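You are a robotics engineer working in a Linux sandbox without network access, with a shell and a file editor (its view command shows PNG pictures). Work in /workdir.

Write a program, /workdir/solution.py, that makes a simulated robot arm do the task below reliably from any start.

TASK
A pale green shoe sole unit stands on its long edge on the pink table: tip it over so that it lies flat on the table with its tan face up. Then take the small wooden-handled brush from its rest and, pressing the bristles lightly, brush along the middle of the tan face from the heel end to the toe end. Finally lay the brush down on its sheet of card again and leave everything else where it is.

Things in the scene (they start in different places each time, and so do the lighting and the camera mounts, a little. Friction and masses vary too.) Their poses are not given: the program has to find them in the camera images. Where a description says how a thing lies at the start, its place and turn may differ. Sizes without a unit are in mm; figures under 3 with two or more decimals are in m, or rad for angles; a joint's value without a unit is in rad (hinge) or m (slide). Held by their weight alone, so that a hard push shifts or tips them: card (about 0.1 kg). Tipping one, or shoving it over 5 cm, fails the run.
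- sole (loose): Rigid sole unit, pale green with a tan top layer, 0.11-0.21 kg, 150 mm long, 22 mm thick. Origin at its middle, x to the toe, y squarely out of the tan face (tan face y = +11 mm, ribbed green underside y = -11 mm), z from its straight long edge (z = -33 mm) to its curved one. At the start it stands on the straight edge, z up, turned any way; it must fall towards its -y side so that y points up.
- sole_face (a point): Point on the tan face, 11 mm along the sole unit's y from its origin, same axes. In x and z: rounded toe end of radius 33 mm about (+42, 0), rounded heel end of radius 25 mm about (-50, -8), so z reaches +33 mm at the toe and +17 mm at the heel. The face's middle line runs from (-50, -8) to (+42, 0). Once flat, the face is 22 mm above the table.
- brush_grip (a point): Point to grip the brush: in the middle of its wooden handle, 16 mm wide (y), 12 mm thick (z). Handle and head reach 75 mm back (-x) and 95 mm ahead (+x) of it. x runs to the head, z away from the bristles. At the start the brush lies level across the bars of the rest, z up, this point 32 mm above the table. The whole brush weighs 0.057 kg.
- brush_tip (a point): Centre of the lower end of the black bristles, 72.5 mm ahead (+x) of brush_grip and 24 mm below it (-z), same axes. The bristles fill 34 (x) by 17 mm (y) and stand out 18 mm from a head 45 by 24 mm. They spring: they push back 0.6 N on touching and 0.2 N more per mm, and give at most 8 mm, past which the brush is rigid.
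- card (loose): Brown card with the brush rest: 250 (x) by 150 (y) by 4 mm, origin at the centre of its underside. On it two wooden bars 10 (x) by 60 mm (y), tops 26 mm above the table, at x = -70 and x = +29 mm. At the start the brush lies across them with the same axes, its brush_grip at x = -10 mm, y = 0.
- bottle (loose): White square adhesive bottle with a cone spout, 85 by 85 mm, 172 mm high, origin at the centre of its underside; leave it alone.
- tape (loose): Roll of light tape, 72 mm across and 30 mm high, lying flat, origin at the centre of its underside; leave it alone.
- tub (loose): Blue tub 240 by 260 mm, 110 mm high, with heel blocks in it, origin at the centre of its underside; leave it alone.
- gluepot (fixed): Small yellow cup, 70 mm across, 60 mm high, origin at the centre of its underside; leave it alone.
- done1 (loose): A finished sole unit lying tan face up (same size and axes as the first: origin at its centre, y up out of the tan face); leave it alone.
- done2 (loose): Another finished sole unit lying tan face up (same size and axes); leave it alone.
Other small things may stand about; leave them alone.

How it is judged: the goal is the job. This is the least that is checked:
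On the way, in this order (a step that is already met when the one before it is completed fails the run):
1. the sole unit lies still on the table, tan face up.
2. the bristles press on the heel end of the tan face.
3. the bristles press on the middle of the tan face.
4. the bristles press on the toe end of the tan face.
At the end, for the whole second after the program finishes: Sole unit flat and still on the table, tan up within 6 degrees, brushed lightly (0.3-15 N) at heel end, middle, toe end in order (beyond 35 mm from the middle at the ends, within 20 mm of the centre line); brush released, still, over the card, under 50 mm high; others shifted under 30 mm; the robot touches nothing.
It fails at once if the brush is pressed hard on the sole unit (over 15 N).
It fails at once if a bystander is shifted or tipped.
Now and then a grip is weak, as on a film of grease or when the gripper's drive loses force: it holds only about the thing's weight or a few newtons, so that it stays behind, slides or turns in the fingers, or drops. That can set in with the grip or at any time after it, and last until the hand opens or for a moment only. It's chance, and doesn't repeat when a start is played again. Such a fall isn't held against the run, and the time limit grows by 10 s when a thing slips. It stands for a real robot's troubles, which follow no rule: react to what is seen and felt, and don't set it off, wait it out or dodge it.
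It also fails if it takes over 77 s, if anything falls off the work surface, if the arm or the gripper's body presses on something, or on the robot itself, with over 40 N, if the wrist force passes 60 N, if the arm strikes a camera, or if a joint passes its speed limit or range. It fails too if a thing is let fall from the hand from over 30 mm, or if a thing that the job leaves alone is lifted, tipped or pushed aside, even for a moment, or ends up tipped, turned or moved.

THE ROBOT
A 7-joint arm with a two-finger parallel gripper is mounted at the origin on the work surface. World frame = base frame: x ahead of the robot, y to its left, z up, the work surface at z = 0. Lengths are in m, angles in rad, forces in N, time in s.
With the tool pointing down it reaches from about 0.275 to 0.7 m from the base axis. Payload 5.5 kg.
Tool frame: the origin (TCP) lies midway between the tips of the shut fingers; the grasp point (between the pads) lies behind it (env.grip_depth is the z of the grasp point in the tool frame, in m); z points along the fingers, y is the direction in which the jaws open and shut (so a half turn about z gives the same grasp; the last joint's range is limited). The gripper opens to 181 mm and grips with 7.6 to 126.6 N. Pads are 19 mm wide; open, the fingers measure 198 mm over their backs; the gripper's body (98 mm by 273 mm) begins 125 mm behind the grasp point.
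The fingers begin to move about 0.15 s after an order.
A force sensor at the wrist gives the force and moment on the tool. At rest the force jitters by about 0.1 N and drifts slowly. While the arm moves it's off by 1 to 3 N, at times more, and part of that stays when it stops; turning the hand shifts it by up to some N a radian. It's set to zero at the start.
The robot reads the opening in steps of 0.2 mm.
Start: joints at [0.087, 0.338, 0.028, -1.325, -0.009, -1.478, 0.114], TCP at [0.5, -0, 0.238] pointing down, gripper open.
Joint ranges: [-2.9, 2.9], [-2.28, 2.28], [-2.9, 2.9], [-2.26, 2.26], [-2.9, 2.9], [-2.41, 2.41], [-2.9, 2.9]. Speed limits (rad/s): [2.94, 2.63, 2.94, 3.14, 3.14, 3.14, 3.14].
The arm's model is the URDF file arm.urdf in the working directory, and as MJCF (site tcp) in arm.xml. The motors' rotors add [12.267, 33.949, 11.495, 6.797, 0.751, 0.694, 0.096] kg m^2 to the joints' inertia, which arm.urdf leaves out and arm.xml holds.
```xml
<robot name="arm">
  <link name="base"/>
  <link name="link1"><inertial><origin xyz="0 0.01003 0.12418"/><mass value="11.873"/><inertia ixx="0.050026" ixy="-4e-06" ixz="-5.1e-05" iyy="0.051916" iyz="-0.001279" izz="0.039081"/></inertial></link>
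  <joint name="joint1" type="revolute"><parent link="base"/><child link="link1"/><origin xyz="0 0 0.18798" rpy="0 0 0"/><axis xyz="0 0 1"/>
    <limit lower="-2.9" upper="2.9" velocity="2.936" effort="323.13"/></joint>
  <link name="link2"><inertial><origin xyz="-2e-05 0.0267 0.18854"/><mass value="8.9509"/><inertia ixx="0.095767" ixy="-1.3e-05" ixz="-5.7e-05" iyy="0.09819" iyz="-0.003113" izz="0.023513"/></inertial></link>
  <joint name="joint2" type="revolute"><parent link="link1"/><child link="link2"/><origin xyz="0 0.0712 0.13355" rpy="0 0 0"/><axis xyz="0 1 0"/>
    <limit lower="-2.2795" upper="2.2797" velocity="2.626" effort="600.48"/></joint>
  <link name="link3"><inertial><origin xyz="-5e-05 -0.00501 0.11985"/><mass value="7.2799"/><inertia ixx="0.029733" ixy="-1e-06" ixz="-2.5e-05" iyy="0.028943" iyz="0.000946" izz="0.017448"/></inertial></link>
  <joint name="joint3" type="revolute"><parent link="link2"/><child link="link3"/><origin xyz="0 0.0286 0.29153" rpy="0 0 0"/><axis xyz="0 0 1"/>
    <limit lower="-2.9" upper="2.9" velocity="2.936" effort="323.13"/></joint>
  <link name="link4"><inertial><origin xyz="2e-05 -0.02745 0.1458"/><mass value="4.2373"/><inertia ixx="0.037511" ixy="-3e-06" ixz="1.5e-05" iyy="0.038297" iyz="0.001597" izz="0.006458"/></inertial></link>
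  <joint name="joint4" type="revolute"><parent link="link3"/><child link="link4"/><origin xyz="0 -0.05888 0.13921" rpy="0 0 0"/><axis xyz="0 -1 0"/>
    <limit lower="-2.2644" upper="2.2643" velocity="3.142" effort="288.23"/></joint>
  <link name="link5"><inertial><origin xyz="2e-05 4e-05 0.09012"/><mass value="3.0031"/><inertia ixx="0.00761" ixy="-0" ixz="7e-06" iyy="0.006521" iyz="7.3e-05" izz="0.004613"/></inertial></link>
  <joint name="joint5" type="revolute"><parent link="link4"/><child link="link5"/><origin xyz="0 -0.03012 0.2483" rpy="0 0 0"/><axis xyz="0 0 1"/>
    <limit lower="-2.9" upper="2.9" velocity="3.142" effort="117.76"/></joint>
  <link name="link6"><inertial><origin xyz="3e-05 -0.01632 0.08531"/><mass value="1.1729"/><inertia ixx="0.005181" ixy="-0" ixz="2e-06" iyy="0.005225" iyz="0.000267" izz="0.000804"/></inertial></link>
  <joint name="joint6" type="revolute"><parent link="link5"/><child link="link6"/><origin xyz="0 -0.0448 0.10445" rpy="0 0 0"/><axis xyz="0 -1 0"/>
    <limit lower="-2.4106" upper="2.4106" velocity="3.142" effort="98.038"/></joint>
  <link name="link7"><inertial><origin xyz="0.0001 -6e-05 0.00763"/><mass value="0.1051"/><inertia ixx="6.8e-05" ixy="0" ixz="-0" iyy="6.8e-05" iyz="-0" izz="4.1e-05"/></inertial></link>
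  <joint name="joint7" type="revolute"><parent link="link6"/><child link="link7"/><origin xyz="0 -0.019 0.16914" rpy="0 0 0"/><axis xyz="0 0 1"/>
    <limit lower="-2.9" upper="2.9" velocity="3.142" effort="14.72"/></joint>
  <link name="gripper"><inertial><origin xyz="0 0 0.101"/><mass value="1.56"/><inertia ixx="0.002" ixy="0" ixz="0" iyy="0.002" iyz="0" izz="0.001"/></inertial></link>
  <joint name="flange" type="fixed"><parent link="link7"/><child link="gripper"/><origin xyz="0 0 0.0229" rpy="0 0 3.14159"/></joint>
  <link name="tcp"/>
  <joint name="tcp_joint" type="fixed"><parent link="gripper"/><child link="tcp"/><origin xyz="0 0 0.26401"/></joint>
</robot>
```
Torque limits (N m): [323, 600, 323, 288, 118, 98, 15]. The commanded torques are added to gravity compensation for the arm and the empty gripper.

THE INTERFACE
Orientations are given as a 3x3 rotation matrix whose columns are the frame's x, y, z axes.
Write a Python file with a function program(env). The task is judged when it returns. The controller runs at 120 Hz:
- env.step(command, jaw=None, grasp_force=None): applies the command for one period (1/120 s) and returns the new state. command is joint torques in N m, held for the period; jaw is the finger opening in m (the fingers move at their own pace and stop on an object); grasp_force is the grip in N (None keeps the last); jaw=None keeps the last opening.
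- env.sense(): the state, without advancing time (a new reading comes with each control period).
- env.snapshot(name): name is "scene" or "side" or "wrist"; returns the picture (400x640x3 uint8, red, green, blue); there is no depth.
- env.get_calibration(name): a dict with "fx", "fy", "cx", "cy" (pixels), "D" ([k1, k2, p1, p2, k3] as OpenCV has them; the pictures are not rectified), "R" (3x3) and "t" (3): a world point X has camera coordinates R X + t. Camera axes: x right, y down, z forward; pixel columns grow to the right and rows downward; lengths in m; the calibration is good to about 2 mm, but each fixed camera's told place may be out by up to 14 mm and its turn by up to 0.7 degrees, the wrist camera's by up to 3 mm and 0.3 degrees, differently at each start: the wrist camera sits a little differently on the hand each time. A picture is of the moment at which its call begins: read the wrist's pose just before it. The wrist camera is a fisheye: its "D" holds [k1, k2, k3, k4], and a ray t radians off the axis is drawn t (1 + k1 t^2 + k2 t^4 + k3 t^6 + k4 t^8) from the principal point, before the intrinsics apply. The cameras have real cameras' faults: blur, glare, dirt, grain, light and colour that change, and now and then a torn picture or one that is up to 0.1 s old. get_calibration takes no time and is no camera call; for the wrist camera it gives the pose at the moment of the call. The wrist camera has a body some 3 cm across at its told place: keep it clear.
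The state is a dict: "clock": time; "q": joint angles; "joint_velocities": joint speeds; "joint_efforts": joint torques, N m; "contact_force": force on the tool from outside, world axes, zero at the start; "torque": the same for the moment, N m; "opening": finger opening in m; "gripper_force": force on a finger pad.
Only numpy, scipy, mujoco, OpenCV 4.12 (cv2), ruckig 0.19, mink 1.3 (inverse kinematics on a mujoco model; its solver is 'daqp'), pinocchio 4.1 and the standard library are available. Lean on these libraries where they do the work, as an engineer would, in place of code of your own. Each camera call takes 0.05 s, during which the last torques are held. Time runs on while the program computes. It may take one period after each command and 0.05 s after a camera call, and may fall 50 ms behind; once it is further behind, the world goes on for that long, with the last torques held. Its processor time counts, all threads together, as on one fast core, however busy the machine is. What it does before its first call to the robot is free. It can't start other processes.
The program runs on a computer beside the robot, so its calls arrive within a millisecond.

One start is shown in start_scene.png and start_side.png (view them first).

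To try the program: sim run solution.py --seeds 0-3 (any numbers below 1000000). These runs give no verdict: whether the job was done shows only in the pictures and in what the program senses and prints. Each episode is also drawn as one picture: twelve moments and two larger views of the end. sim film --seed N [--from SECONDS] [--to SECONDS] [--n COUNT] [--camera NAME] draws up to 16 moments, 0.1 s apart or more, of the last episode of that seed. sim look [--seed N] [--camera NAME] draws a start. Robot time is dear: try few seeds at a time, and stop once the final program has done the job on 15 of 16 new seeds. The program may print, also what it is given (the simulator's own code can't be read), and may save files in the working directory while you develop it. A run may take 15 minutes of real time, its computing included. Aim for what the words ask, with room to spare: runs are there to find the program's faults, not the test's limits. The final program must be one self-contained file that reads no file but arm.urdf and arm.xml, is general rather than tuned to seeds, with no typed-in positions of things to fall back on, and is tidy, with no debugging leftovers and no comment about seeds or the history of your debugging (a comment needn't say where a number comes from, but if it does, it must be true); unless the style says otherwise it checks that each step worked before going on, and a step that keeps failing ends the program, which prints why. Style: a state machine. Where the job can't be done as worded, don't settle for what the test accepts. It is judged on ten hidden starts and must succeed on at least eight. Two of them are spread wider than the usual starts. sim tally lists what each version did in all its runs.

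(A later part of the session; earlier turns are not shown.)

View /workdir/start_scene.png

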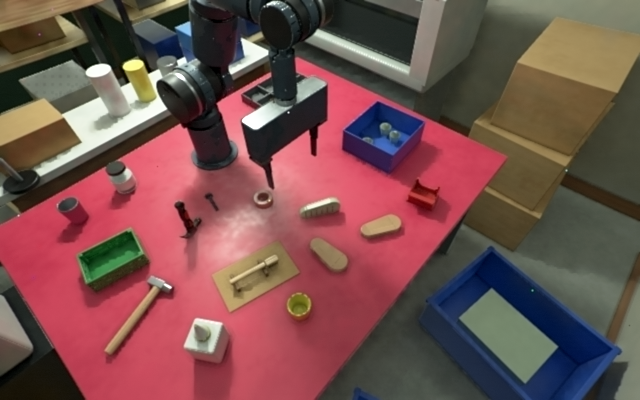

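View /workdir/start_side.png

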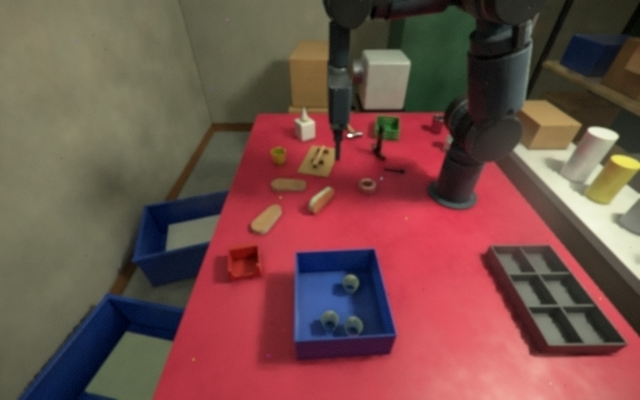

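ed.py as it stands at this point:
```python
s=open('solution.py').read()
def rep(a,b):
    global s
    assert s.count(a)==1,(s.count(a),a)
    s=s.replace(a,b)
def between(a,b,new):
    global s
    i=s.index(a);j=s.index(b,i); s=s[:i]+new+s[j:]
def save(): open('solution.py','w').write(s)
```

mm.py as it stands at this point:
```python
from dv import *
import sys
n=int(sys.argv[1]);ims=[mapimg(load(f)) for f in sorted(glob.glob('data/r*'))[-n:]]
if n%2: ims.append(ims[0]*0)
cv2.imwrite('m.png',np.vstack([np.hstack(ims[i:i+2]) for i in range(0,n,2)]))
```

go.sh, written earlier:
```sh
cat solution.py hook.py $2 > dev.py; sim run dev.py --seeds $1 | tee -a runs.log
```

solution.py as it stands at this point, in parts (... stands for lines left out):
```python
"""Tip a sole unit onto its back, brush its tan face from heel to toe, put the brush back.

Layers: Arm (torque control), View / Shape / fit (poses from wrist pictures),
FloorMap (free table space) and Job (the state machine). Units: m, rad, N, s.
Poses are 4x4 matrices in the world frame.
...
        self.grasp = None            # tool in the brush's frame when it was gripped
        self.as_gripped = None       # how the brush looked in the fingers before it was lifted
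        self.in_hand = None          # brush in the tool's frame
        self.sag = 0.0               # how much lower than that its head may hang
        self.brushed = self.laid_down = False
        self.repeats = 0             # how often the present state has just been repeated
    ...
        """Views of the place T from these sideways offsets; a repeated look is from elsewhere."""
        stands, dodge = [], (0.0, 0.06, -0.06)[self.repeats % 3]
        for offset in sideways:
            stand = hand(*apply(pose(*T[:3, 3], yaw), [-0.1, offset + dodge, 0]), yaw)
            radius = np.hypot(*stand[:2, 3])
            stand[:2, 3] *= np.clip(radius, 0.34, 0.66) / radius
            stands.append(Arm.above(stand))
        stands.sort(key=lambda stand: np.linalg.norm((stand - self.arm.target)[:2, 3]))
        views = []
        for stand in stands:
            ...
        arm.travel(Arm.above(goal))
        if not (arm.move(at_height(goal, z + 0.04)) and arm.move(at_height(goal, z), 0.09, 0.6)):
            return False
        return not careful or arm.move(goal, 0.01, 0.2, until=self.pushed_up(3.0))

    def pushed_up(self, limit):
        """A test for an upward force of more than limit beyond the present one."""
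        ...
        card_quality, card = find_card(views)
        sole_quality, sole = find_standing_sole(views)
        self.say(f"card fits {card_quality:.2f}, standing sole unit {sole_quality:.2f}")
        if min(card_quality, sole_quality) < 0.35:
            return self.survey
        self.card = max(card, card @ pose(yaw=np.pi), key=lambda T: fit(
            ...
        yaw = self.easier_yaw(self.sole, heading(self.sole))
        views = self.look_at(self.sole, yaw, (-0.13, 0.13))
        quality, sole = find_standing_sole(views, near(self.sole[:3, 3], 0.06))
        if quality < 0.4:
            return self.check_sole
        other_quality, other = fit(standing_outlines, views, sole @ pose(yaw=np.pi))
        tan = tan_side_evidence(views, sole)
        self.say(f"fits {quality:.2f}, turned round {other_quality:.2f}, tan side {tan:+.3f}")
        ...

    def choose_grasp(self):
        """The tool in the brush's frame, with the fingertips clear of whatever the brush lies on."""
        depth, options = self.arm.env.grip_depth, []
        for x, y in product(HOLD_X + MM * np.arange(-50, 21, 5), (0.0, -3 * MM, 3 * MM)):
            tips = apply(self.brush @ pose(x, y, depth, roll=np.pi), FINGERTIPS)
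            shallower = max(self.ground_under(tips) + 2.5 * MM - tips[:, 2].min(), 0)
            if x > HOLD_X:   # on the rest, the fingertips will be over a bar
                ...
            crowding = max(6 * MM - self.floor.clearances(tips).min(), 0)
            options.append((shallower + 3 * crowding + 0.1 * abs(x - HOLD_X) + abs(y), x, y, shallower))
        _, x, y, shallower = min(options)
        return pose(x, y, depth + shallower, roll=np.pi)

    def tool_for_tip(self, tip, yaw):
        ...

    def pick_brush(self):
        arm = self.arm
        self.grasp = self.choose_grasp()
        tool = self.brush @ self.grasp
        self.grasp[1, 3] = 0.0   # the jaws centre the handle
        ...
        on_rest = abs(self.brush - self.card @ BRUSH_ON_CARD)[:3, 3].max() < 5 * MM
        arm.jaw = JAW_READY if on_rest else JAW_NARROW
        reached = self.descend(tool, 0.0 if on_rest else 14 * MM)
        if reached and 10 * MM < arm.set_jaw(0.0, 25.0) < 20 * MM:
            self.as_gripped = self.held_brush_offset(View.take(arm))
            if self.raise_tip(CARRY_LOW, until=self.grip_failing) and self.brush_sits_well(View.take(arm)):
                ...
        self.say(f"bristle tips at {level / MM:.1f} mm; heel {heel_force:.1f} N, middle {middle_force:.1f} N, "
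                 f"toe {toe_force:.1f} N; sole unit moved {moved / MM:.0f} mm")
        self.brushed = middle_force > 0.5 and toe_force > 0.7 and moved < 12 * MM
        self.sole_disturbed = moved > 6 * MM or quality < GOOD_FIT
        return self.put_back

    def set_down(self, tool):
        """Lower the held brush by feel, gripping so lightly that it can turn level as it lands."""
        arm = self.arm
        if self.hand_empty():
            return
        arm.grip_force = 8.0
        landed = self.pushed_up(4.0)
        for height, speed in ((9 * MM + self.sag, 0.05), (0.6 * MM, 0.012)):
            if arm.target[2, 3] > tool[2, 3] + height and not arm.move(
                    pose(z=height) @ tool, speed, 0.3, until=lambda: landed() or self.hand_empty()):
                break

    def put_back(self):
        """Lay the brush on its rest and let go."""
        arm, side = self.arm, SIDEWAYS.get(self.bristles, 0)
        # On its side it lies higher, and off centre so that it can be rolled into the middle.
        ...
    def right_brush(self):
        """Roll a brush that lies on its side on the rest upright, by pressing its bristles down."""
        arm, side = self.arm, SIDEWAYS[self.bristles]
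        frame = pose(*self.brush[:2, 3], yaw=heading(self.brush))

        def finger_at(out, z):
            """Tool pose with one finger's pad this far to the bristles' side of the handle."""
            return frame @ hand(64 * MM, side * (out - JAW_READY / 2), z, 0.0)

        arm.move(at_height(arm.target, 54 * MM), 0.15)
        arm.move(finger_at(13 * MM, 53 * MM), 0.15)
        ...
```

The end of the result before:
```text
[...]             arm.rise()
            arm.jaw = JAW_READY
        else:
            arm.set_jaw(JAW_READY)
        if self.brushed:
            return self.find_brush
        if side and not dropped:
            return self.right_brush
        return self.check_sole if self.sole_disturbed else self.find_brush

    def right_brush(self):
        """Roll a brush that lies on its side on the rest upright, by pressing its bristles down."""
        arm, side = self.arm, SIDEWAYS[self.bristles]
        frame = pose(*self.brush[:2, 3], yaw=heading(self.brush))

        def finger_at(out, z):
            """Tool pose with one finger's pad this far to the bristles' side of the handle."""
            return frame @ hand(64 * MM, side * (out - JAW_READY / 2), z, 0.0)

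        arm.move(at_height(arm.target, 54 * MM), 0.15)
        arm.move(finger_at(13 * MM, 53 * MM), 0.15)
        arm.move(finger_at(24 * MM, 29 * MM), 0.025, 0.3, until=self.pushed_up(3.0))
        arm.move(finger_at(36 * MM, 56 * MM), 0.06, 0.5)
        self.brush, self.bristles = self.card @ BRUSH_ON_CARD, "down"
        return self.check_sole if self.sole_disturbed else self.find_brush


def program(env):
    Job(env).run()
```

```bash
cd /workdir; python3 - <<'E'
from ed import *
rep("View / Shape / fit","View / Outline / fit")
rep("Tip a sole unit onto its back, brush","Tip a sole unit over, brush")
rep('''            stand = hand(*apply(pose(*T[:3, 3], yaw), [-0.1, offset + dodge, 0]), yaw)
            radius = np.hypot(*stand[:2, 3])
            stand[:2, 3] *= np.clip(radius, 0.34, 0.66) / radius
            stands.append(Arm.above(stand))
''','''            x, y, _ = apply(pose(*T[:3, 3], yaw), [-0.1, offset + dodge, 0])
            bearing, radius = np.arctan2(y, x), np.clip(np.hypot(x, y), 0.34, 0.66)
            twist = np.clip(wrap(yaw - bearing), -Arm.MAX_YAW, Arm.MAX_YAW)
            stands.append(Arm.above(pose(yaw=bearing) @ hand(radius, 0, 0, twist)))
''')
rep('''        return not careful or arm.move(goal, 0.01, 0.2, until=self.pushed_up(3.0))
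''','''        if careful and not arm.move(goal, 0.01, 0.2, until=self.pushed_up(3.0)):
            arm.move(pose(z=MM) @ arm.target, 0.02)
        return arm.target[2, 3] < goal[2, 3] + 6 * MM
''')
rep("if min(card_quality, sole_quality) < 0.35:","if min(card_quality, sole_quality) < 0.45 - 0.04 * self.repeats:")
rep('''        if quality < 0.4:
            return self.check_sole
''','''        if quality < 0.4:
            return self.survey if self.rubber_green is None else self.check_sole
''')
rep('''        depth, options = self.arm.env.grip_depth, []
''','''        def twist(turn):
            return max(abs(Arm.twist(T @ pose(HOLD_X, yaw=turn))) for T in (self.brush, self.card @ BRUSH_ON_CARD))

        # The camera faces the brush's head, unless the last joint cannot turn that far.
        turn = next((turn for turn in (0.0, np.pi) if twist(turn) < Arm.MAX_YAW), None)
        if turn is None or not 0.3 < np.hypot(*self.brush[:2, 3]) < 0.75:
            raise StepFailed("the brush lies where the hand cannot take it")
        depth, options = self.arm.env.grip_depth, []
''')
rep("return pose(x, y, depth + shallower, roll=np.pi)","return hand(x, y, depth + shallower, turn)")
rep("self.brush @ pose(x, y, depth, roll=np.pi)","self.brush @ hand(x, y, depth, turn)")
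between("        self.grasp = self.choose_grasp()","        if reached and 10",'''        tool = self.brush @ self.choose_grasp()
        on_rest = abs(self.brush - self.card @ BRUSH_ON_CARD)[:3, 3].max() < 5 * MM
        arm.jaw = JAW_READY if on_rest else JAW_NARROW
        reached = self.descend(tool, 0.0 if on_rest else 14 * MM)
        tool = arm.target
        self.grasp = np.linalg.inv(self.brush) @ tool
        self.grasp[1, 3] = 0.0   # the jaws centre the handle
        self.in_hand, self.sag, self.laid_down = np.linalg.inv(self.grasp), 0.0, False
''')
rep('''            return frame @ hand(64 * MM, side * (out - JAW_READY / 2), z, 0.0)
''','''            return hand(*apply(frame, [64 * MM, side * (out - JAW_READY / 2), z]), yaw)
''')
rep("        frame = pose(*self.brush[:2, 3], yaw=heading(self.brush))\n","        frame, yaw = pose(*self.brush[:2, 3], yaw=heading(self.brush)), heading(arm.target)\n")
between("        arm.grip_force = 8.0\n","    def put_back",'''        landed = self.pushed_up(4.0)
        for height, speed, grip in ((9 * MM + self.sag, 0.05, arm.grip_force), (0.6 * MM, 0.012, 8.0)):
            arm.grip_force = grip
            if arm.target[2, 3] > tool[2, 3] + height and not arm.move(
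                    pose(z=height) @ tool, speed, 0.3, until=lambda: landed() or self.hand_empty()):
                break

''')
rep("Lower the held brush by feel, gripping so lightly that it can turn level as it lands.","Lower the held brush by feel, at last gripping so lightly that it can turn level as it lands.")
rep("# how much lower than that its head may hang","# how much lower than that one end of it may hang")
rep('''        self.sole_disturbed = moved > 6 * MM or quality < GOOD_FIT
''','''        self.sole_disturbed = moved > 6 * MM or quality < GOOD_FIT
        if not self.brushed:   # most likely the brush has turned in the fingers
            self.sag = max(self.sag, 6 * MM)
''')
save()
E
sed -n 340,850p solution.py; awk 'length>120' solution.py
```

```bash
cd /workdir; sh go.sh 200-205 | grep -v -e "s  [a-z_]*$" ; python3 mm.py 6
```

```text


def box_corners(x0, x1, y0, y1, z0, z1):
    return MM * np.array([(x, y, z) for x in (x0, x1) for y in (y0, y1) for z in (z0, z1)], float)


def sole_rim():
    """The sole unit's rim in its (x, z) plane, anticlockwise."""
    angles = np.radians(np.arange(0, 360, 10))
    circle = np.c_[np.cos(angles), np.sin(angles)]
    rim = np.r_[(42, 0) + 33 * circle, (-50, -8) + 25 * circle]
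    return MM * cv2.convexHull(rim.astype(np.float32))[:, 0].astype(float)


RIM = sole_rim()
SOLE_BODY = np.array([(x, y, z) for y in (-11 * MM, 11 * MM) for x, z in RIM])
SOLE_FACE = SOLE_BODY[len(RIM):][::-1]
SOLE_TOP = 22 * MM
STANDING = pose(z=33 * MM)
FLAT = pose(z=11 * MM, roll=np.pi / 2)
CARD_BODY = box_corners(-125, 125, -75, 75, 0, 4)
CARD_TOP = MM * np.array([(-125, -75, 4), (125, -75, 4), (125, 75, 4), (-125, 75, 4)])
BRUSH_ON_CARD = pose(x=-10 * MM, z=32 * MM)
BRUSH_TOP = MM * np.array([(-75, -8, 6), (50, -8, 6), (50, -12, 6), (95, -12, 6),
                           (95, 12, 6), (50, 12, 6), (50, 8, 6), (-75, 8, 6)])
BRUSH_BODY = box_corners(-75, 95, -12, 12, -24, 8)
BRUSH_TIP = MM * np.array([72.5, 0, -24])


def band_points(xs, y):
    """Points on the standing sole unit's upper edge."""
    upper = RIM[RIM[:, 1] > -8.1 * MM]
    upper = upper[(upper[:, 1] > -MM) | (upper[:, 0] < 0)]
    upper = upper[np.argsort(upper[:, 0])]
    return np.c_[xs, np.full(len(xs), y), np.interp(xs, *upper.T)]


def standing_outlines(eye):
    xs = np.arange(-60, 61, 5) * MM
    outward = np.repeat([(0, 1.0, 0), (0, -1.0, 0)], len(xs), axis=0)
    band = Outline(np.r_[band_points(xs, 10.5 * MM), band_points(xs, -11 * MM)],
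                   np.cross((0, 0, 1), outward), outward, "green", 0.2)
    return [band, Outline.of_silhouette(SOLE_BODY, eye, "yellow", 0.1)]


def flat_outlines(eye):
    return [Outline.of_polygon(SOLE_FACE, "green", 0.15),
            Outline.of_silhouette(SOLE_BODY, eye, "yellow", 0.1)]


def card_outlines(eye):
    return [Outline.of_polygon(CARD_TOP, "yellow", 0.15, 10 * MM)]


def brush_outlines(eye):
    return [Outline.of_polygon(BRUSH_TOP, "wood", 0.2, 3 * MM)]


def rectangle(x0, x1, y0, y1, z):
    return MM * np.array([(x0, y0, z), (x1, y0, z), (x1, y1, z), (x0, y1, z)])


def brush_head_outlines(eye):
    """Mostly the two ends of the head: they show best how a held brush has slid or turned."""
    edge = Outline.of_polygon(rectangle(50, 95, -12, 12, 6), "wood", 0.12, MM)
    ends = (abs(edge.outward[:, 0]) > 0.5) & (abs(edge.points[:, 1]) < 9 * MM)
    kept = ends | (np.arange(len(ends)) % 5 == 0)
    return [Outline(edge.points[kept], edge.tangent[kept], edge.outward[kept], edge.channel, edge.contrast)]


SIDEWAYS = {"left": 1, "right": -1}


def brush_on_side_outlines(side):
    """A brush that has rolled over, in a frame that runs along the handle with z still up."""
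    bristles = rectangle(55.5, 89.5, *sorted((6 * side, 24 * side)), 8)
    return lambda eye: [Outline.of_polygon(rectangle(-75, 95, -6, 6, 8), "wood", 0.2, 3 * MM),
                        Outline.of_polygon(bristles, "dark", 0.4, 3 * MM)]


# Free axes of a fit, out of: along the heading, across it, up, roll, pitch, yaw.
ON_TABLE = (0, 1, 5)
IN_FINGERS = (0, 1, 4)
ANYHOW = (0, 1, 2, 4, 5)


def fit(outlines_from, views, T, free=ON_TABLE, reaches=(10, 7, 5, 3, 2), in_sight=0.7):
    """Pull a model's edges onto the pictures' edges. Returns (quality 0..1, pose).

    Each round looks for the strongest step within reach (mm) across every edge sample
    and solves for the motion that best explains the offsets. The quality drops when
    less than the share in_sight of the samples is seen.
    """
    free, quality, axes = list(free), 0.0, pose(yaw=heading(T))[:3, :3]
    pairs = [(view, outline) for view in views
             for outline in outlines_from(apply(np.linalg.inv(T), view.centre))]
    for reach in reaches:
        rows, offsets, weights = [], [], []
        scan = np.arange(-reach - 2, reach + 3) * MM
        for view, outline in pairs:
            points, outward = apply(T, outline.points), outline.outward @ T[:3, :3].T
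            profile = view.sample(outline.channel, points[:, None] + scan[:, None] * outward[:, None])
            seen = np.isfinite(profile).all(axis=1)
            points, outward, profile = points[seen], outward[seen], profile[seen]
            step = (profile[:, :-4] + profile[:, 1:-3] - profile[:, 3:-1] - profile[:, 4:]) / 2
            peak = np.maximum(step.max(axis=1), 1e-6)
            vote = np.maximum(step / peak[:, None], 1e-3) ** 8
            offsets.append(vote @ scan[2:-2] / vote.sum(axis=1))
            weights.append(np.minimum(peak / outline.contrast, 1.0))
            # Only motion out of the plane through the eye and the edge shows in the picture.
            normal = np.cross(outline.tangent[seen] @ T[:3, :3].T, points - view.centre)
            normal /= np.sum(normal * outward, axis=1, keepdims=True)
            rows.append(np.c_[normal @ axes, np.cross(points - T[:3, 3], normal) @ axes])
        rows, offsets, weights = (np.concatenate(part) for part in (rows, offsets, weights))
        if len(rows) < 20:
            return 0.0, T
        motion = np.zeros(6)
        for _ in range(3):
            robust = weights / (1 + ((offsets - rows @ motion) / (0.4 * reach * MM)) ** 2)
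            A = rows[:, free] * robust[:, None]
            damping = np.diag(np.array([0.1, 0.1, 0.1, 1e-3, 1e-3, 1e-3])[free])
            motion[free] = np.linalg.solve(A.T @ rows[:, free] + damping, A.T @ offsets)
        matches = np.sum(weights / (1 + ((offsets - rows @ motion) / (1.5 * MM)) ** 4))
        quality = matches / max(len(rows), in_sight * sum(len(outline.points) for _, outline in pairs))
        T = T.copy()
        T[:3, :3] = cv2.Rodrigues(axes @ motion[3:])[0] @ T[:3, :3]
        T[:3, 3] += axes @ motion[:3]
    return quality, T


def best_fit(outlines_from, views, starts, **options):
    return max((fit(outlines_from, views, T, **options) for T in starts),
               key=lambda result: result[0], default=(0.0, None))


CELL = 4 * MM
GRID = np.stack(np.meshgrid(np.arange(0.1, 0.92, CELL), np.arange(-0.66, 0.66, CELL), 0.0,
                            indexing="ij"), axis=-1)[:, :, 0]
RADIUS = np.hypot(GRID[..., 0], GRID[..., 1])
IN_REACH = (RADIUS > 0.26) & (RADIUS < 0.8)


def near(point, distance):
    return np.linalg.norm(GRID[..., :2] - point[:2], axis=-1) < distance


def scan_for_bars(views, channel, z, length, width, where, count):
    """Places (x, y, yaw) where a rectangle at height z stands out from both its sides."""
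    stride = 2 if width > 0.04 else 1
    size = int((np.hypot(length, width) / 2 + 16 * MM) / (stride * CELL))
    window = tuple(slice(max(index.min() - size * stride, 0), index.max() + size * stride, stride)
                   for index in np.nonzero(where))
    grid, where = GRID[window], where[window]
    layers = [view.sample(channel, grid + (0, 0, z)) for view in views]
    layers = [layer - np.nanmedian(layer) for layer in layers if np.isfinite(layer).any()]
    plan = mean_seen(layers, axis=0)
    low, high = np.nan_to_num(plan, nan=0.0), np.nan_to_num(plan, nan=0.6)   # unseen never scores
    dx, dy = np.mgrid[-size:size + 1, -size:size + 1] * stride * CELL
    yaws = np.radians(np.arange(0, 180, 7.5))
    scores = []
    for yaw in yaws:
        along, across = dx * np.cos(yaw) + dy * np.sin(yaw), dy * np.cos(yaw) - dx * np.sin(yaw)
        beyond = np.maximum(abs(along) - length / 2, abs(across) - width / 2)
        inside, ring = beyond < -2 * MM, (beyond > 4 * MM) & (beyond < 16 * MM)
        sides = (ring & (across > 0), ring & (across < 0))
        within, left, right = (cv2.filter2D(image, -1, np.float32(part / part.sum()))
                               for image, part in zip((low, high, high), (inside, *sides)))
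        scores.append(within - np.maximum(left, right))
    score, which = np.where(where, np.max(scores, axis=0), -np.inf), np.argmax(scores, axis=0)
    found = []
    for _ in range(count):
        cell = np.unravel_index(np.argmax(score), score.shape)
        found.append((*grid[cell][:2], yaws[which[cell]]))
        score[np.linalg.norm(grid - grid[cell], axis=-1) < 35 * MM] = -np.inf
    return found


def both_ways(places):
    return [pose(x, y, yaw=yaw + turn) for x, y, yaw in places for turn in (0, np.pi)]


def tan_side_evidence(views, sole):
    """Positive if the side of a standing sole unit that its pose calls tan is the yellower one."""
    face = np.array([(x, 0, z) for x in range(-40, 50, 4) for z in (-18, -10, -2)]) * MM
    evidence = 0.0
    for view in views:
        eye = apply(np.linalg.inv(sole), view.centre)
        slant = eye[1] / eye[2]
        if abs(slant) > 0.15:
            # The mix of channels cancels the pink light that the table throws on the sides.
            side, band = (mean_seen(view.sample("yellow", points) - 0.35 * view.sample("green", points))
                          for points in (apply(sole, face + (0, np.sign(slant) * 11 * MM, 0)),
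                                         apply(sole, band_points(face[:, 0], 0.0))))
            evidence += np.nan_to_num(np.clip(slant, -0.4, 0.4) * (side - band - 0.1))
    return evidence


def find_card(views, where=IN_REACH):
    """The card's pose, its x axis pointing either way."""
    places = scan_for_bars(views, "yellow", 4 * MM, 0.25, 0.15, where, 2)
    return best_fit(card_outlines, views, [pose(x, y, yaw=yaw) for x, y, yaw in places],
                    reaches=(14, 10, 6, 3, 2))


def find_standing_sole(views, where=IN_REACH):
    places = scan_for_bars(views, "green", 56 * MM, 0.135, 22 * MM, where, 4)
    return best_fit(standing_outlines, views, [T @ STANDING for T in both_ways(places)])


def find_flat_sole(views, where):
    places = scan_for_bars(views, "green", SOLE_TOP, 0.14, 54 * MM, where, 2)
    return best_fit(flat_outlines, views, [T @ pose(y=-4 * MM) @ FLAT for T in both_ways(places)])


def find_loose_brush(views, where):
    """The brush however it lies: (quality, pose, which way its bristles point)."""
    places = scan_for_bars(views, "wood", 26 * MM, 0.165, 16 * MM, where, 3)
    starts = [T @ pose(x=x, z=20 * MM) for T in both_ways(places) for x in (-18 * MM, -2 * MM)]
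    models = {"down": brush_outlines, "left": brush_on_side_outlines(SIDEWAYS["left"]),
              "right": brush_on_side_outlines(SIDEWAYS["right"])}
    quality, brush, bristles = max(
        ((*best_fit(model, views, starts, free=ANYHOW, reaches=(9, 7, 5, 3, 2)), name)
         for name, model in models.items()), key=lambda result: result[0])
    head, handle = (mean_seen([view.sample("dark", apply(brush, patch(x0, x1, -3 * MM, 3 * MM, 6 * MM)))
                               for view in views]) for x0, x1 in ((0.065, 0.08), (-0.06, 0.04)))
    brush = pose(z=3 * MM) @ brush   # its sides are about as bright as its top, so the outline fits too low
    return quality, brush, "up" if bristles == "down" and head > handle + 0.8 else bristles


def face_greenness(views, points):
    return mean_seen([np.nanmedian(values) if np.isfinite(values).any() else np.nan
                      for values in (view.sample("green", points) for view in views)])


class FloorMap:
    """Where bystanders may be: the places that no view shows as bare table."""

    LEVELS = (0.0, 0.025, 0.055, 0.10, 0.15)   # heights at which the views are compared
    LOW, MIDDLE, TALL = range(3)               # anything; as high as the tub; higher than the tub

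    def __init__(self):
        self.seen = np.zeros((len(self.LEVELS), *RADIUS.shape), bool)
        self.free = np.zeros_like(self.seen)
        self.beside_own = np.zeros(RADIUS.shape, bool)   # hidden by the job's own things
        self.distance = None

    @staticmethod
    def not_table(view):
        """Glare only fades the table's colour towards white, and does so smoothly."""
        green, yellow = (cv2.GaussianBlur(view.channels[name], (0, 0), 1.0) for name in ("green", "yellow"))
        table_green, table_yellow = (np.nanmedian(view.sample(name, GRID[IN_REACH][::20]))
                                     for name in ("green", "yellow"))
        fade = np.nan_to_num(1 - green / table_green)
        off_hue = np.nan_to_num(yellow - table_yellow * (1 - np.clip(fade, 0, 1)))
        bump = cv2.morphologyEx(fade, cv2.MORPH_TOPHAT, np.ones((75, 75), np.uint8))
        mask = ((bump > 0.3) | (fade > 0.6) | (abs(off_hue) > 0.22)).astype(np.uint8)
        mask = cv2.morphologyEx(mask, cv2.MORPH_OPEN, np.ones((2, 2), np.uint8))
        mask = cv2.morphologyEx(mask, cv2.MORPH_CLOSE, np.ones((7, 7), np.uint8))
        for contour in cv2.findContours(1 - mask, cv2.RETR_LIST, cv2.CHAIN_APPROX_SIMPLE)[0]:
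            if cv2.contourArea(contour) < 900:
                cv2.drawContours(mask, [contour], 0, 1, cv2.FILLED)
        return np.where(np.isfinite(green), mask, np.nan).astype(np.float32)

    def add(self, views, card, sole):
        """Take in views; the card and the sole unit, at the given poses, are no bystanders."""
        own = (apply(card, CARD_BODY), apply(card @ BRUSH_ON_CARD, BRUSH_BODY), apply(sole, SOLE_BODY))
        for view in views:
            mask = self.not_table(view)
            outlines = [cv2.convexHull(np.int32(view.project(corners).round())) for corners in own]
            cv2.polylines(mask, outlines, True, np.nan, 9)
            for outline, value in zip(outlines, (0.0, 0.0, np.nan)):   # the sole unit hides what is behind it
                cv2.fillConvexPoly(mask, outline, value)
            blue = view.channels["green"] - view.channels["yellow"] > 0.25
            view.channels["thing"], view.channels["tall"] = mask, mask * ~blue
            for level, z in enumerate(self.LEVELS):
                thing = view.sample("tall" if z > 0.11 else "thing", GRID + (0, 0, z))
                self.seen[level] |= np.isfinite(thing)
                self.free[level] |= thing < 0.5
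        in_sole = abs(apply(np.linalg.inv(sole), GRID + (0, 0, sole[2, 3])))
        in_card = abs(apply(np.linalg.inv(card), GRID))
        self.free |= (in_sole < (0.07, 0.014, 0.025)).all(axis=-1)
        self.beside_own |= (in_sole < (0.11, 0.05, 0.06)).all(axis=-1) | (in_card < (0.145, 0.095, 1)).all(axis=-1)
        low = (self.seen & ~self.free)[:3].any(axis=0) | ~(self.seen[0] | self.beside_own) | (RADIUS < 0.14)
        low = cv2.morphologyEx(np.uint8(low), cv2.MORPH_OPEN, np.ones((3, 3), np.uint8)) > 0
        middle = low & ~self.free[3]
        self.distance = [CELL * cv2.distanceTransform(np.uint8(~layer), cv2.DIST_L2, 5)
                         for layer in (low, middle, middle & ~self.free[4])]

    def clearances(self, points, kind=LOW):
        """Horizontal distance of each point from the nearest bystander of that kind."""
        cells = np.rint((points[:, :2] - GRID[0, 0, :2]) / CELL).astype(int)
        cells = np.clip(cells, 0, np.array(RADIUS.shape) - 1)
        return self.distance[kind][cells[:, 0], cells[:, 1]]

    def body_clearance(self, points):
        """Least distance of points on the gripper's body from what reaches up to them."""
        return min(self.clearances(points[points[:, 2] < top], kind).min(initial=1.0)
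                   for kind, top in ((self.MIDDLE, 0.125), (self.TALL, 0.18)))


# ---------------------------------------------------------------- the job

GOOD_FIT = 0.5
JAW_READY = 42 * MM
GRIPPER_BODY = np.r_[patch(-0.049, 0.049, -0.137, 0.137, -0.1365, 15 * MM),   # underside, tool frame
                     patch(-0.08, -0.05, -0.02, 0.02, -0.1365, 15 * MM)]

# In the standing sole unit's frame. It balances on its lower edge at a lean of about 20 degrees.
SOLE_FOOTPRINT = np.r_[patch(-0.075, 0.075, -0.011, 0.011, step=10 * MM), patch(0, 0.02, -0.02, 0.02)]
LANDING = patch(-0.075, 0.075, -0.08, 0.03, step=10 * MM)
PINCH = MM * np.array([12, 0, 9])
LEAN = pose(y=-11 * MM, z=-33 * MM) @ pose(roll=np.radians(26)) @ pose(y=11 * MM, z=33 * MM)
WITHDRAW = pose(z=-45 * MM)   # tool frame

# The fingers hold the handle a little ahead of its middle, close to the brush's centre of mass.
HOLD_X = 15 * MM
BRUSH_FOOTPRINT = np.r_[patch(-0.075, 0.095, -0.012, 0.012, step=12 * MM),
                        patch(0.005, 0.025, -0.03, 0.03, step=12 * MM)]
JAW_NARROW = 30 * MM
FINGERTIPS = np.r_[patch(-0.012, 0.012, 0.01, 0.026, step=4 * MM),   # tool frame, opened narrowly
                   patch(-0.012, 0.012, -0.026, -0.01, step=4 * MM)]
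STROKE_ENDS = MM * np.array([(-56, 11, -8.5), (56, 11, 1.2)])   # on the tan face's middle line
# Heights of the bristle tips on the way, by the least kind of bystander that is not passed over.
CARRY_LOW, CARRY_OVER_ALL = 34 * MM, 185 * MM
CARRY_OVER = ((FloorMap.LOW, CARRY_LOW), (FloorMap.MIDDLE, 80 * MM), (FloorMap.TALL, 130 * MM))
PRESS_DEPTH = 3 * MM
LATEST_PICK = 60.0   # after this time, a brush that has dropped onto the card stays where it is


class Job:
    """The state machine. Each state is a method that returns the next state, or None when done."""

    MAX_VISITS = 6

    def __init__(self, env):
        self.arm = Arm(env)
        self.floor = FloorMap()
        self.sole = self.card = self.brush = None   # last known poses
        self.rubber_green = None     # colour of the sole unit's green rubber
        self.sole_disturbed = False
        self.bristles = "down"       # which way they point
        self.grasp = None            # tool in the brush's frame when it was gripped
        self.as_gripped = None       # how the brush looked in the fingers before it was lifted
        self.in_hand = None          # brush in the tool's frame
        self.sag = 0.0               # how much lower than that one end of it may hang
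        self.brushed = self.laid_down = False
        self.repeats = 0             # how often the present state has just been repeated

    def run(self):
        state, previous, visits = self.survey, None, Counter()
        try:
            while state:
                name = state.__name__
                if visits[name] == self.MAX_VISITS:
                    raise StepFailed(f"{name} was tried {visits[name]} times without success")
                visits[name] += 1
                self.repeats = self.repeats + 1 if state == previous else 0
                self.say(name)
                previous, state = state, state()
            self.say("done")
        except StepFailed as failure:
            self.say(f"giving up: {failure}")
        self.arm.rise()
        self.arm.park()

    def say(self, text):
        print(f"{self.arm.env.sense()['clock']:5.1f} s  {text}")

    # -- helpers

    def look_at(self, T, yaw, sideways=(0.0,)):
        """Views of the place T from these sideways offsets; a repeated look is from elsewhere."""
        stands, dodge = [], (0.0, 0.06, -0.06)[self.repeats % 3]
        for offset in sideways:
            x, y, _ = apply(pose(*T[:3, 3], yaw), [-0.1, offset + dodge, 0])
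            bearing, radius = np.arctan2(y, x), np.clip(np.hypot(x, y), 0.34, 0.66)
            twist = np.clip(wrap(yaw - bearing), -Arm.MAX_YAW, Arm.MAX_YAW)
            stands.append(Arm.above(pose(yaw=bearing) @ hand(radius, 0, 0, twist)))
        stands.sort(key=lambda stand: np.linalg.norm((stand - self.arm.target)[:2, 3]))
        views = []
        for stand in stands:
            self.arm.travel(stand)
            views.append(View.take(self.arm))
        return views

    def easier_yaw(self, T, yaw):
        """Of yaw and its opposite, the one that the hand reaches more easily at the place T."""
        def effort(candidate):
            twist = Arm.twist(pose(*T[:3, 3], candidate))
            return abs(twist - Arm.twist(self.arm.target)) + 0.5 * abs(twist) + 10 * (abs(twist) > 2.3)
        return min(yaw, yaw + np.pi, key=effort)

    def descend(self, goal, careful=0.0):
        """Come down on a pose from above, the last stretch `careful` by feel. False if blocked."""
        arm, z = self.arm, goal[2, 3] + careful
        arm.travel(Arm.above(goal))
        if not (arm.move(at_height(goal, z + 0.04)) and arm.move(at_height(goal, z), 0.09, 0.6)):
            return False
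        if careful and not arm.move(goal, 0.01, 0.2, until=self.pushed_up(3.0)):
            arm.move(pose(z=MM) @ arm.target, 0.02)
        return arm.target[2, 3] < goal[2, 3] + 6 * MM

    def pushed_up(self, limit):
        """A test for an upward force of more than limit beyond the present one."""
        unloaded = self.arm.hold(0.15)[0, 2]
        return lambda: self.arm.force[2] - unloaded > limit

    def hand_empty(self):
        return self.arm.state["opening"] < 7 * MM

    def grip_failing(self):
        return self.hand_empty() or self.arm.state["gripper_force"] < 0.75 * self.arm.grip_force

    # -- finding things

    def survey(self):
        self.arm.jaw = JAW_READY
        views = []
        for y in (0.24, 0.0, -0.24):
            self.arm.travel(hand(0.37 + 0.04 * self.repeats, y, 0.33, 0.0))
            views.append(View.take(self.arm))
        card_quality, card = find_card(views)
        sole_quality, sole = find_standing_sole(views)
        self.say(f"card fits {card_quality:.2f}, standing sole unit {sole_quality:.2f}")
        if min(card_quality, sole_quality) < 0.45 - 0.04 * self.repeats:
            return self.survey
        self.card = max(card, card @ pose(yaw=np.pi), key=lambda T: fit(
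            brush_outlines, views, T @ BRUSH_ON_CARD, reaches=(4, 3, 2))[0])
        self.sole, self.brush = sole, self.card @ BRUSH_ON_CARD
        self.floor.add(views, self.card, sole)
        return self.inspect_sole

    def inspect_sole(self):
        """See the standing sole unit from both sides: its exact pose, and which side is tan."""
        yaw = self.easier_yaw(self.sole, heading(self.sole))
        views = self.look_at(self.sole, yaw, (-0.13, 0.13))
        quality, sole = find_standing_sole(views, near(self.sole[:3, 3], 0.06))
        if quality < 0.4:
            return self.survey if self.rubber_green is None else self.check_sole
        other_quality, other = fit(standing_outlines, views, sole @ pose(yaw=np.pi))
        tan = tan_side_evidence(views, sole)
        self.say(f"fits {quality:.2f}, turned round {other_quality:.2f}, tan side {tan:+.3f}")
        self.sole = sole if quality - other_quality + 2 * tan > 0 else other
        self.rubber_green = face_greenness(views, apply(self.sole, band_points(np.arange(-40, 50, 4) * MM, -2 * MM)))
        self.floor.add(views, self.card, self.sole)
        return self.tip_sole

    # -- tipping

    def clearances_with_card(self, points):
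        outside = np.maximum(abs(apply(np.linalg.inv(self.card), points)[:, :2]) - (0.125, 0.075), 0)
        return np.minimum(self.floor.clearances(points), np.linalg.norm(outside, axis=1))

    def place_to_tip(self, tool):
        """The nearest tool pose, with the sole unit held, where it can fall and the hand can lean."""
        sole_in_tool = np.linalg.inv(tool) @ self.sole
        lean = sole_in_tool @ LEAN @ np.linalg.inv(sole_in_tool)
        footprint, landing = apply(sole_in_tool, SOLE_FOOTPRINT), apply(sole_in_tool, LANDING)
        body = np.r_[GRIPPER_BODY, apply(lean, GRIPPER_BODY)]

        def shortfall(clearances, margin):
            return np.maximum(margin - clearances, 0)

        shifts = np.linspace(-0.15, 0.15, 13)
        moves = sorted((np.hypot(dx, dy) + 0.06 * abs(turn), dx, dy, turn) for dx in shifts for dy in shifts
                       for turn in np.radians(range(-90, 91, 30)))
        best_cost, best = np.inf, None
        for cost, dx, dy, turn in moves:
            if cost > best_cost:
                break
            goal = hand(tool[0, 3] + dx, tool[1, 3] + dy, tool[2, 3], heading(tool) + turn)
            if not (0.4 < np.hypot(*goal[:2, 3]) < 0.65 and abs(Arm.twist(goal) - Arm.twist(tool)) < np.pi
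                    and Arm.reaches(goal @ lean) and Arm.reaches(goal @ lean @ WITHDRAW)):
                continue
            cost += 30 * (shortfall(self.clearances_with_card(apply(goal, landing)).min(), 28 * MM)
                          + shortfall(self.floor.body_clearance(apply(goal, body)), 30 * MM))
            if cost < best_cost:
                on_the_way = self.clearances_with_card(Arm.sweep(tool, goal, footprint))
                cost += 300 * shortfall(on_the_way, 14 * MM).mean() + 20 * shortfall(on_the_way.min(), 8 * MM)
            if cost < best_cost:
                best_cost, best = cost, goal
        if best is None:
            raise StepFailed("the sole unit is out of reach")
        self.say(f"tipping it {np.linalg.norm((best - tool)[:2, 3]) / MM:.0f} mm away, turned by "
                 f"{np.degrees(wrap(heading(best) - heading(tool))):.0f} deg, cost {best_cost:.2f}")
        return best

    def tip_sole(self):
        """Pinch the sole unit's top, lean it past its balance about its lower edge, and let go.

        A plain push would only slide it when the table is slippery.
        """
        arm, pinch = self.arm, apply(self.sole, PINCH)
        tool = hand(*pinch, self.easier_yaw(self.sole, heading(self.sole)))
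        sole_in_tool = np.linalg.inv(tool) @ self.sole
        upright = self.place_to_tip(tool)
        leaning = upright @ sole_in_tool @ LEAN @ np.linalg.inv(sole_in_tool)
        lift = pose(z=2.5 * MM)
        held = self.descend(tool) and abs(arm.set_jaw(0.0, 25.0) - 22 * MM) < 4 * MM
        if (held and arm.move(lift @ tool, 0.05)
                and arm.move(lift @ upright, 0.15, 0.5, until=self.grip_failing)
                and arm.move(lift @ leaning, 0.13, 0.35, until=self.hand_empty)):
            arm.move(pose(z=MM) @ leaning, 0.02)
            arm.set_jaw(30 * MM)
            arm.move(arm.target @ WITHDRAW, 0.1, 0.6)
            self.sole = upright @ sole_in_tool @ pose(y=-42 * MM)
            arm.jaw = JAW_READY
        else:
            self.say("the grip on the sole unit failed")
            self.sole = arm.target @ sole_in_tool if held else self.sole
            arm.set_jaw(JAW_READY)
```

```text
seed 200: ran (38.14 s, 1.39 s of it while the program computed)
  peaks (forces smoothed over 0.04 s; joint_speed as a share of its limit): {'wrist_N': 2.57, 'joint_speed': 0.54}
  printed:
    data/r22307940_1365.pkl
      4.8 s  card fits 0.75, standing sole unit 0.74
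      8.1 s  fits 0.86, turned round 0.49, tan side +0.043
      8.2 s  tipping it 25 mm away, turned by 0 deg, cost 0.02
     16.6 s  flat sole unit fits 0.96, redder than its rubber by 0.25
     18.1 s  brush on its rest fits 0.85
     22.0 s  held brush fits 0.98, slid +0.0 mm, droops +1 deg
     24.4 s  held brush fits 0.94, slid +0.4 mm, droops -5 deg
     31.1 s  held brush fits 0.91, slid +0.3 mm, droops -4 deg
     31.1 s  bristle tips at 18.8 mm; heel 1.3 N, middle 1.3 N, toe 1.6 N; sole unit moved 1 mm
     36.6 s  brush on its rest fits 0.87
seed 201: ran (58.47 s, 1.72 s of it while the program computed)
  peaks (forces smoothed over 0.04 s; joint_speed as a share of its limit): {'wrist_N': 3.3, 'joint_speed': 0.54}
  printed:
    data/r22307940_1671.pkl
      4.8 s  card fits 0.89, standing sole unit 0.74
      8.0 s  fits 0.85, turned round 0.54, tan side +0.043
      8.1 s  tipping it 0 mm away, turned by 0 deg, cost 0.00
     15.7 s  flat sole unit fits 0.88, redder than its rubber by 0.28
     17.7 s  brush on its rest fits 0.90
     21.6 s  held brush fits 0.98, slid +0.1 mm, droops +1 deg
     24.4 s  held brush fits 0.97, slid -0.3 mm, droops -3 deg
     27.2 s  held brush fits 0.96, slid -0.2 mm, droops -2 deg
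     27.2 s  bristle tips at 29.0 mm; heel 0.2 N, middle 0.0 N, toe 0.0 N; sole unit moved 0 mm
     35.0 s  flat sole unit fits 0.87, redder than its rubber by 0.28
     36.7 s  brush on its rest fits 0.89
     40.6 s  held brush fits 0.98, slid +0.1 mm, droops +0 deg
     43.4 s  held brush fits 0.98, slid -0.1 mm, droops -1 deg
     50.1 s  held brush fits 0.80, slid +0.6 mm, droops +3 deg
     50.1 s  bristle tips at 17.6 mm; heel 1.9 N, middle 1.5 N, toe 1.6 N; sole unit moved 1 mm
     57.0 s  brush on its rest fits 0.89
seed 202: ran (57.49 s, 1.62 s of it while the program computed)
  peaks (forces smoothed over 0.04 s; joint_speed as a share of its limit): {'wrist_N': 3.29, 'joint_speed': 0.54}
  printed:
    data/r22307940_5264.pkl
      4.8 s  card fits 0.80, standing sole unit 0.70
      8.1 s  fits 0.88, turned round 0.54, tan side +0.035
      8.1 s  tipping it 50 mm away, turned by -30 deg, cost 0.08
     17.2 s  flat sole unit fits 0.86, redder than its rubber by 0.26
     19.2 s  brush on its rest fits 0.85
     23.1 s  held brush fits 0.93, slid -0.0 mm, droops +0 deg
     25.4 s  held brush fits 0.92, slid -0.2 mm, droops -2 deg
     28.1 s  held brush fits 0.93, slid -0.2 mm, droops -2 deg
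     28.1 s  bristle tips at 29.4 mm; heel 0.1 N, middle 0.0 N, toe 0.0 N; sole unit moved 2 mm
     35.3 s  flat sole unit fits 0.90, redder than its rubber by 0.28
     36.8 s  brush on its rest fits 0.79
     40.8 s  held brush fits 0.95, slid +0.1 mm, droops +0 deg
     43.1 s  held brush fits 0.92, slid -0.2 mm, droops -2 deg
     49.8 s  held brush fits 1.00, slid -0.1 mm, droops -1 deg
     49.8 s  bristle tips at 18.3 mm; heel 1.7 N, middle 1.6 N, toe 1.4 N; sole unit moved 2 mm
     56.0 s  brush on its rest fits 0.83
seed 203: ran (39.5 s, 1.38 s of it while the program computed)
  peaks (forces smoothed over 0.04 s; joint_speed as a share of its limit): {'wrist_N': 2.48, 'joint_speed': 0.52}
  printed:
    data/r22307940_3026.pkl
      4.8 s  card fits 0.90, standing sole unit 0.68
      7.9 s  fits 0.77, turned round 0.62, tan side +0.014
      8.0 s  tipping it 25 mm away, turned by 0 deg, cost 0.03
     17.0 s  flat sole unit fits 0.89, redder than its rubber by 0.30
     18.6 s  brush on its rest fits 0.69
     22.5 s  held brush fits 0.98, slid +0.1 mm, droops +1 deg
     25.4 s  held brush fits 0.98, slid +1.0 mm, droops -5 deg
     32.0 s  held brush fits 0.97, slid +0.4 mm, droops -0 deg
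     32.0 s  bristle tips at 18.1 mm; heel 1.6 N, middle 1.5 N, toe 1.5 N; sole unit moved 1 mm
     38.0 s  brush on its rest fits 0.69
seed 204: ran (38.89 s, 1.42 s of it while the program computed)
  peaks (forces smoothed over 0.04 s; joint_speed as a share of its limit): {'wrist_N': 2.5, 'joint_speed': 0.54}
  printed:
    data/r22324196_3264.pkl
      4.8 s  card fits 0.84, standing sole unit 0.73
      8.2 s  fits 0.85, turned round 0.56, tan side +0.073
      8.2 s  tipping it 0 mm away, turned by 0 deg, cost 0.00
     16.9 s  flat sole unit fits 0.90, redder than its rubber by 0.32
     18.4 s  brush on its rest fits 0.90
     22.3 s  held brush fits 0.97, slid -0.0 mm, droops +0 deg
     24.9 s  held brush fits 0.97, slid -0.2 mm, droops -0 deg
     31.7 s  held brush fits 0.96, slid -0.7 mm, droops +2 deg
     31.7 s  bristle tips at 17.0 mm; heel 1.7 N, middle 1.5 N, toe 1.8 N; sole unit moved 1 mm
     37.4 s  brush on its rest fits 0.91
seed 205: ran (39.67 s, 1.38 s of it while the program computed)
  peaks (forces smoothed over 0.04 s; joint_speed as a share of its limit): {'wrist_N': 2.5, 'joint_speed': 0.45}
  printed:
    data/r22324315_2345.pkl
      4.8 s  card fits 0.65, standing sole unit 0.74
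      8.0 s  fits 0.82, turned round 0.61, tan side +0.041
      8.0 s  tipping it 25 mm away, turned by 0 deg, cost 0.03
     16.8 s  flat sole unit fits 0.81, redder than its rubber by 0.32
     18.4 s  brush on its rest fits 0.79
     22.4 s  held brush fits 0.98, slid +0.0 mm, droops +1 deg
     25.4 s  held brush fits 0.99, slid +0.2 mm, droops -2 deg
     32.0 s  held brush fits 0.98, slid -0.1 mm, droops -0 deg
     32.0 s  bristle tips at 18.4 mm; heel 1.6 N, middle 1.4 N, toe 1.4 N; sole unit moved 4 mm
     38.2 s  brush on its rest fits 0.85
seed 200 drawn, picture: /workdir/pics/film_28_200.png
seed 201 drawn, picture: /workdir/pics/film_28_201.png
seed 202 drawn, picture: /workdir/pics/film_28_202.png
seed 203 drawn, picture: /workdir/pics/film_28_203.png
seed 204 drawn, picture: /workdir/pics/film_28_204.png
seed 205 drawn, picture: /workdir/pics/film_28_205.png
6 run
```

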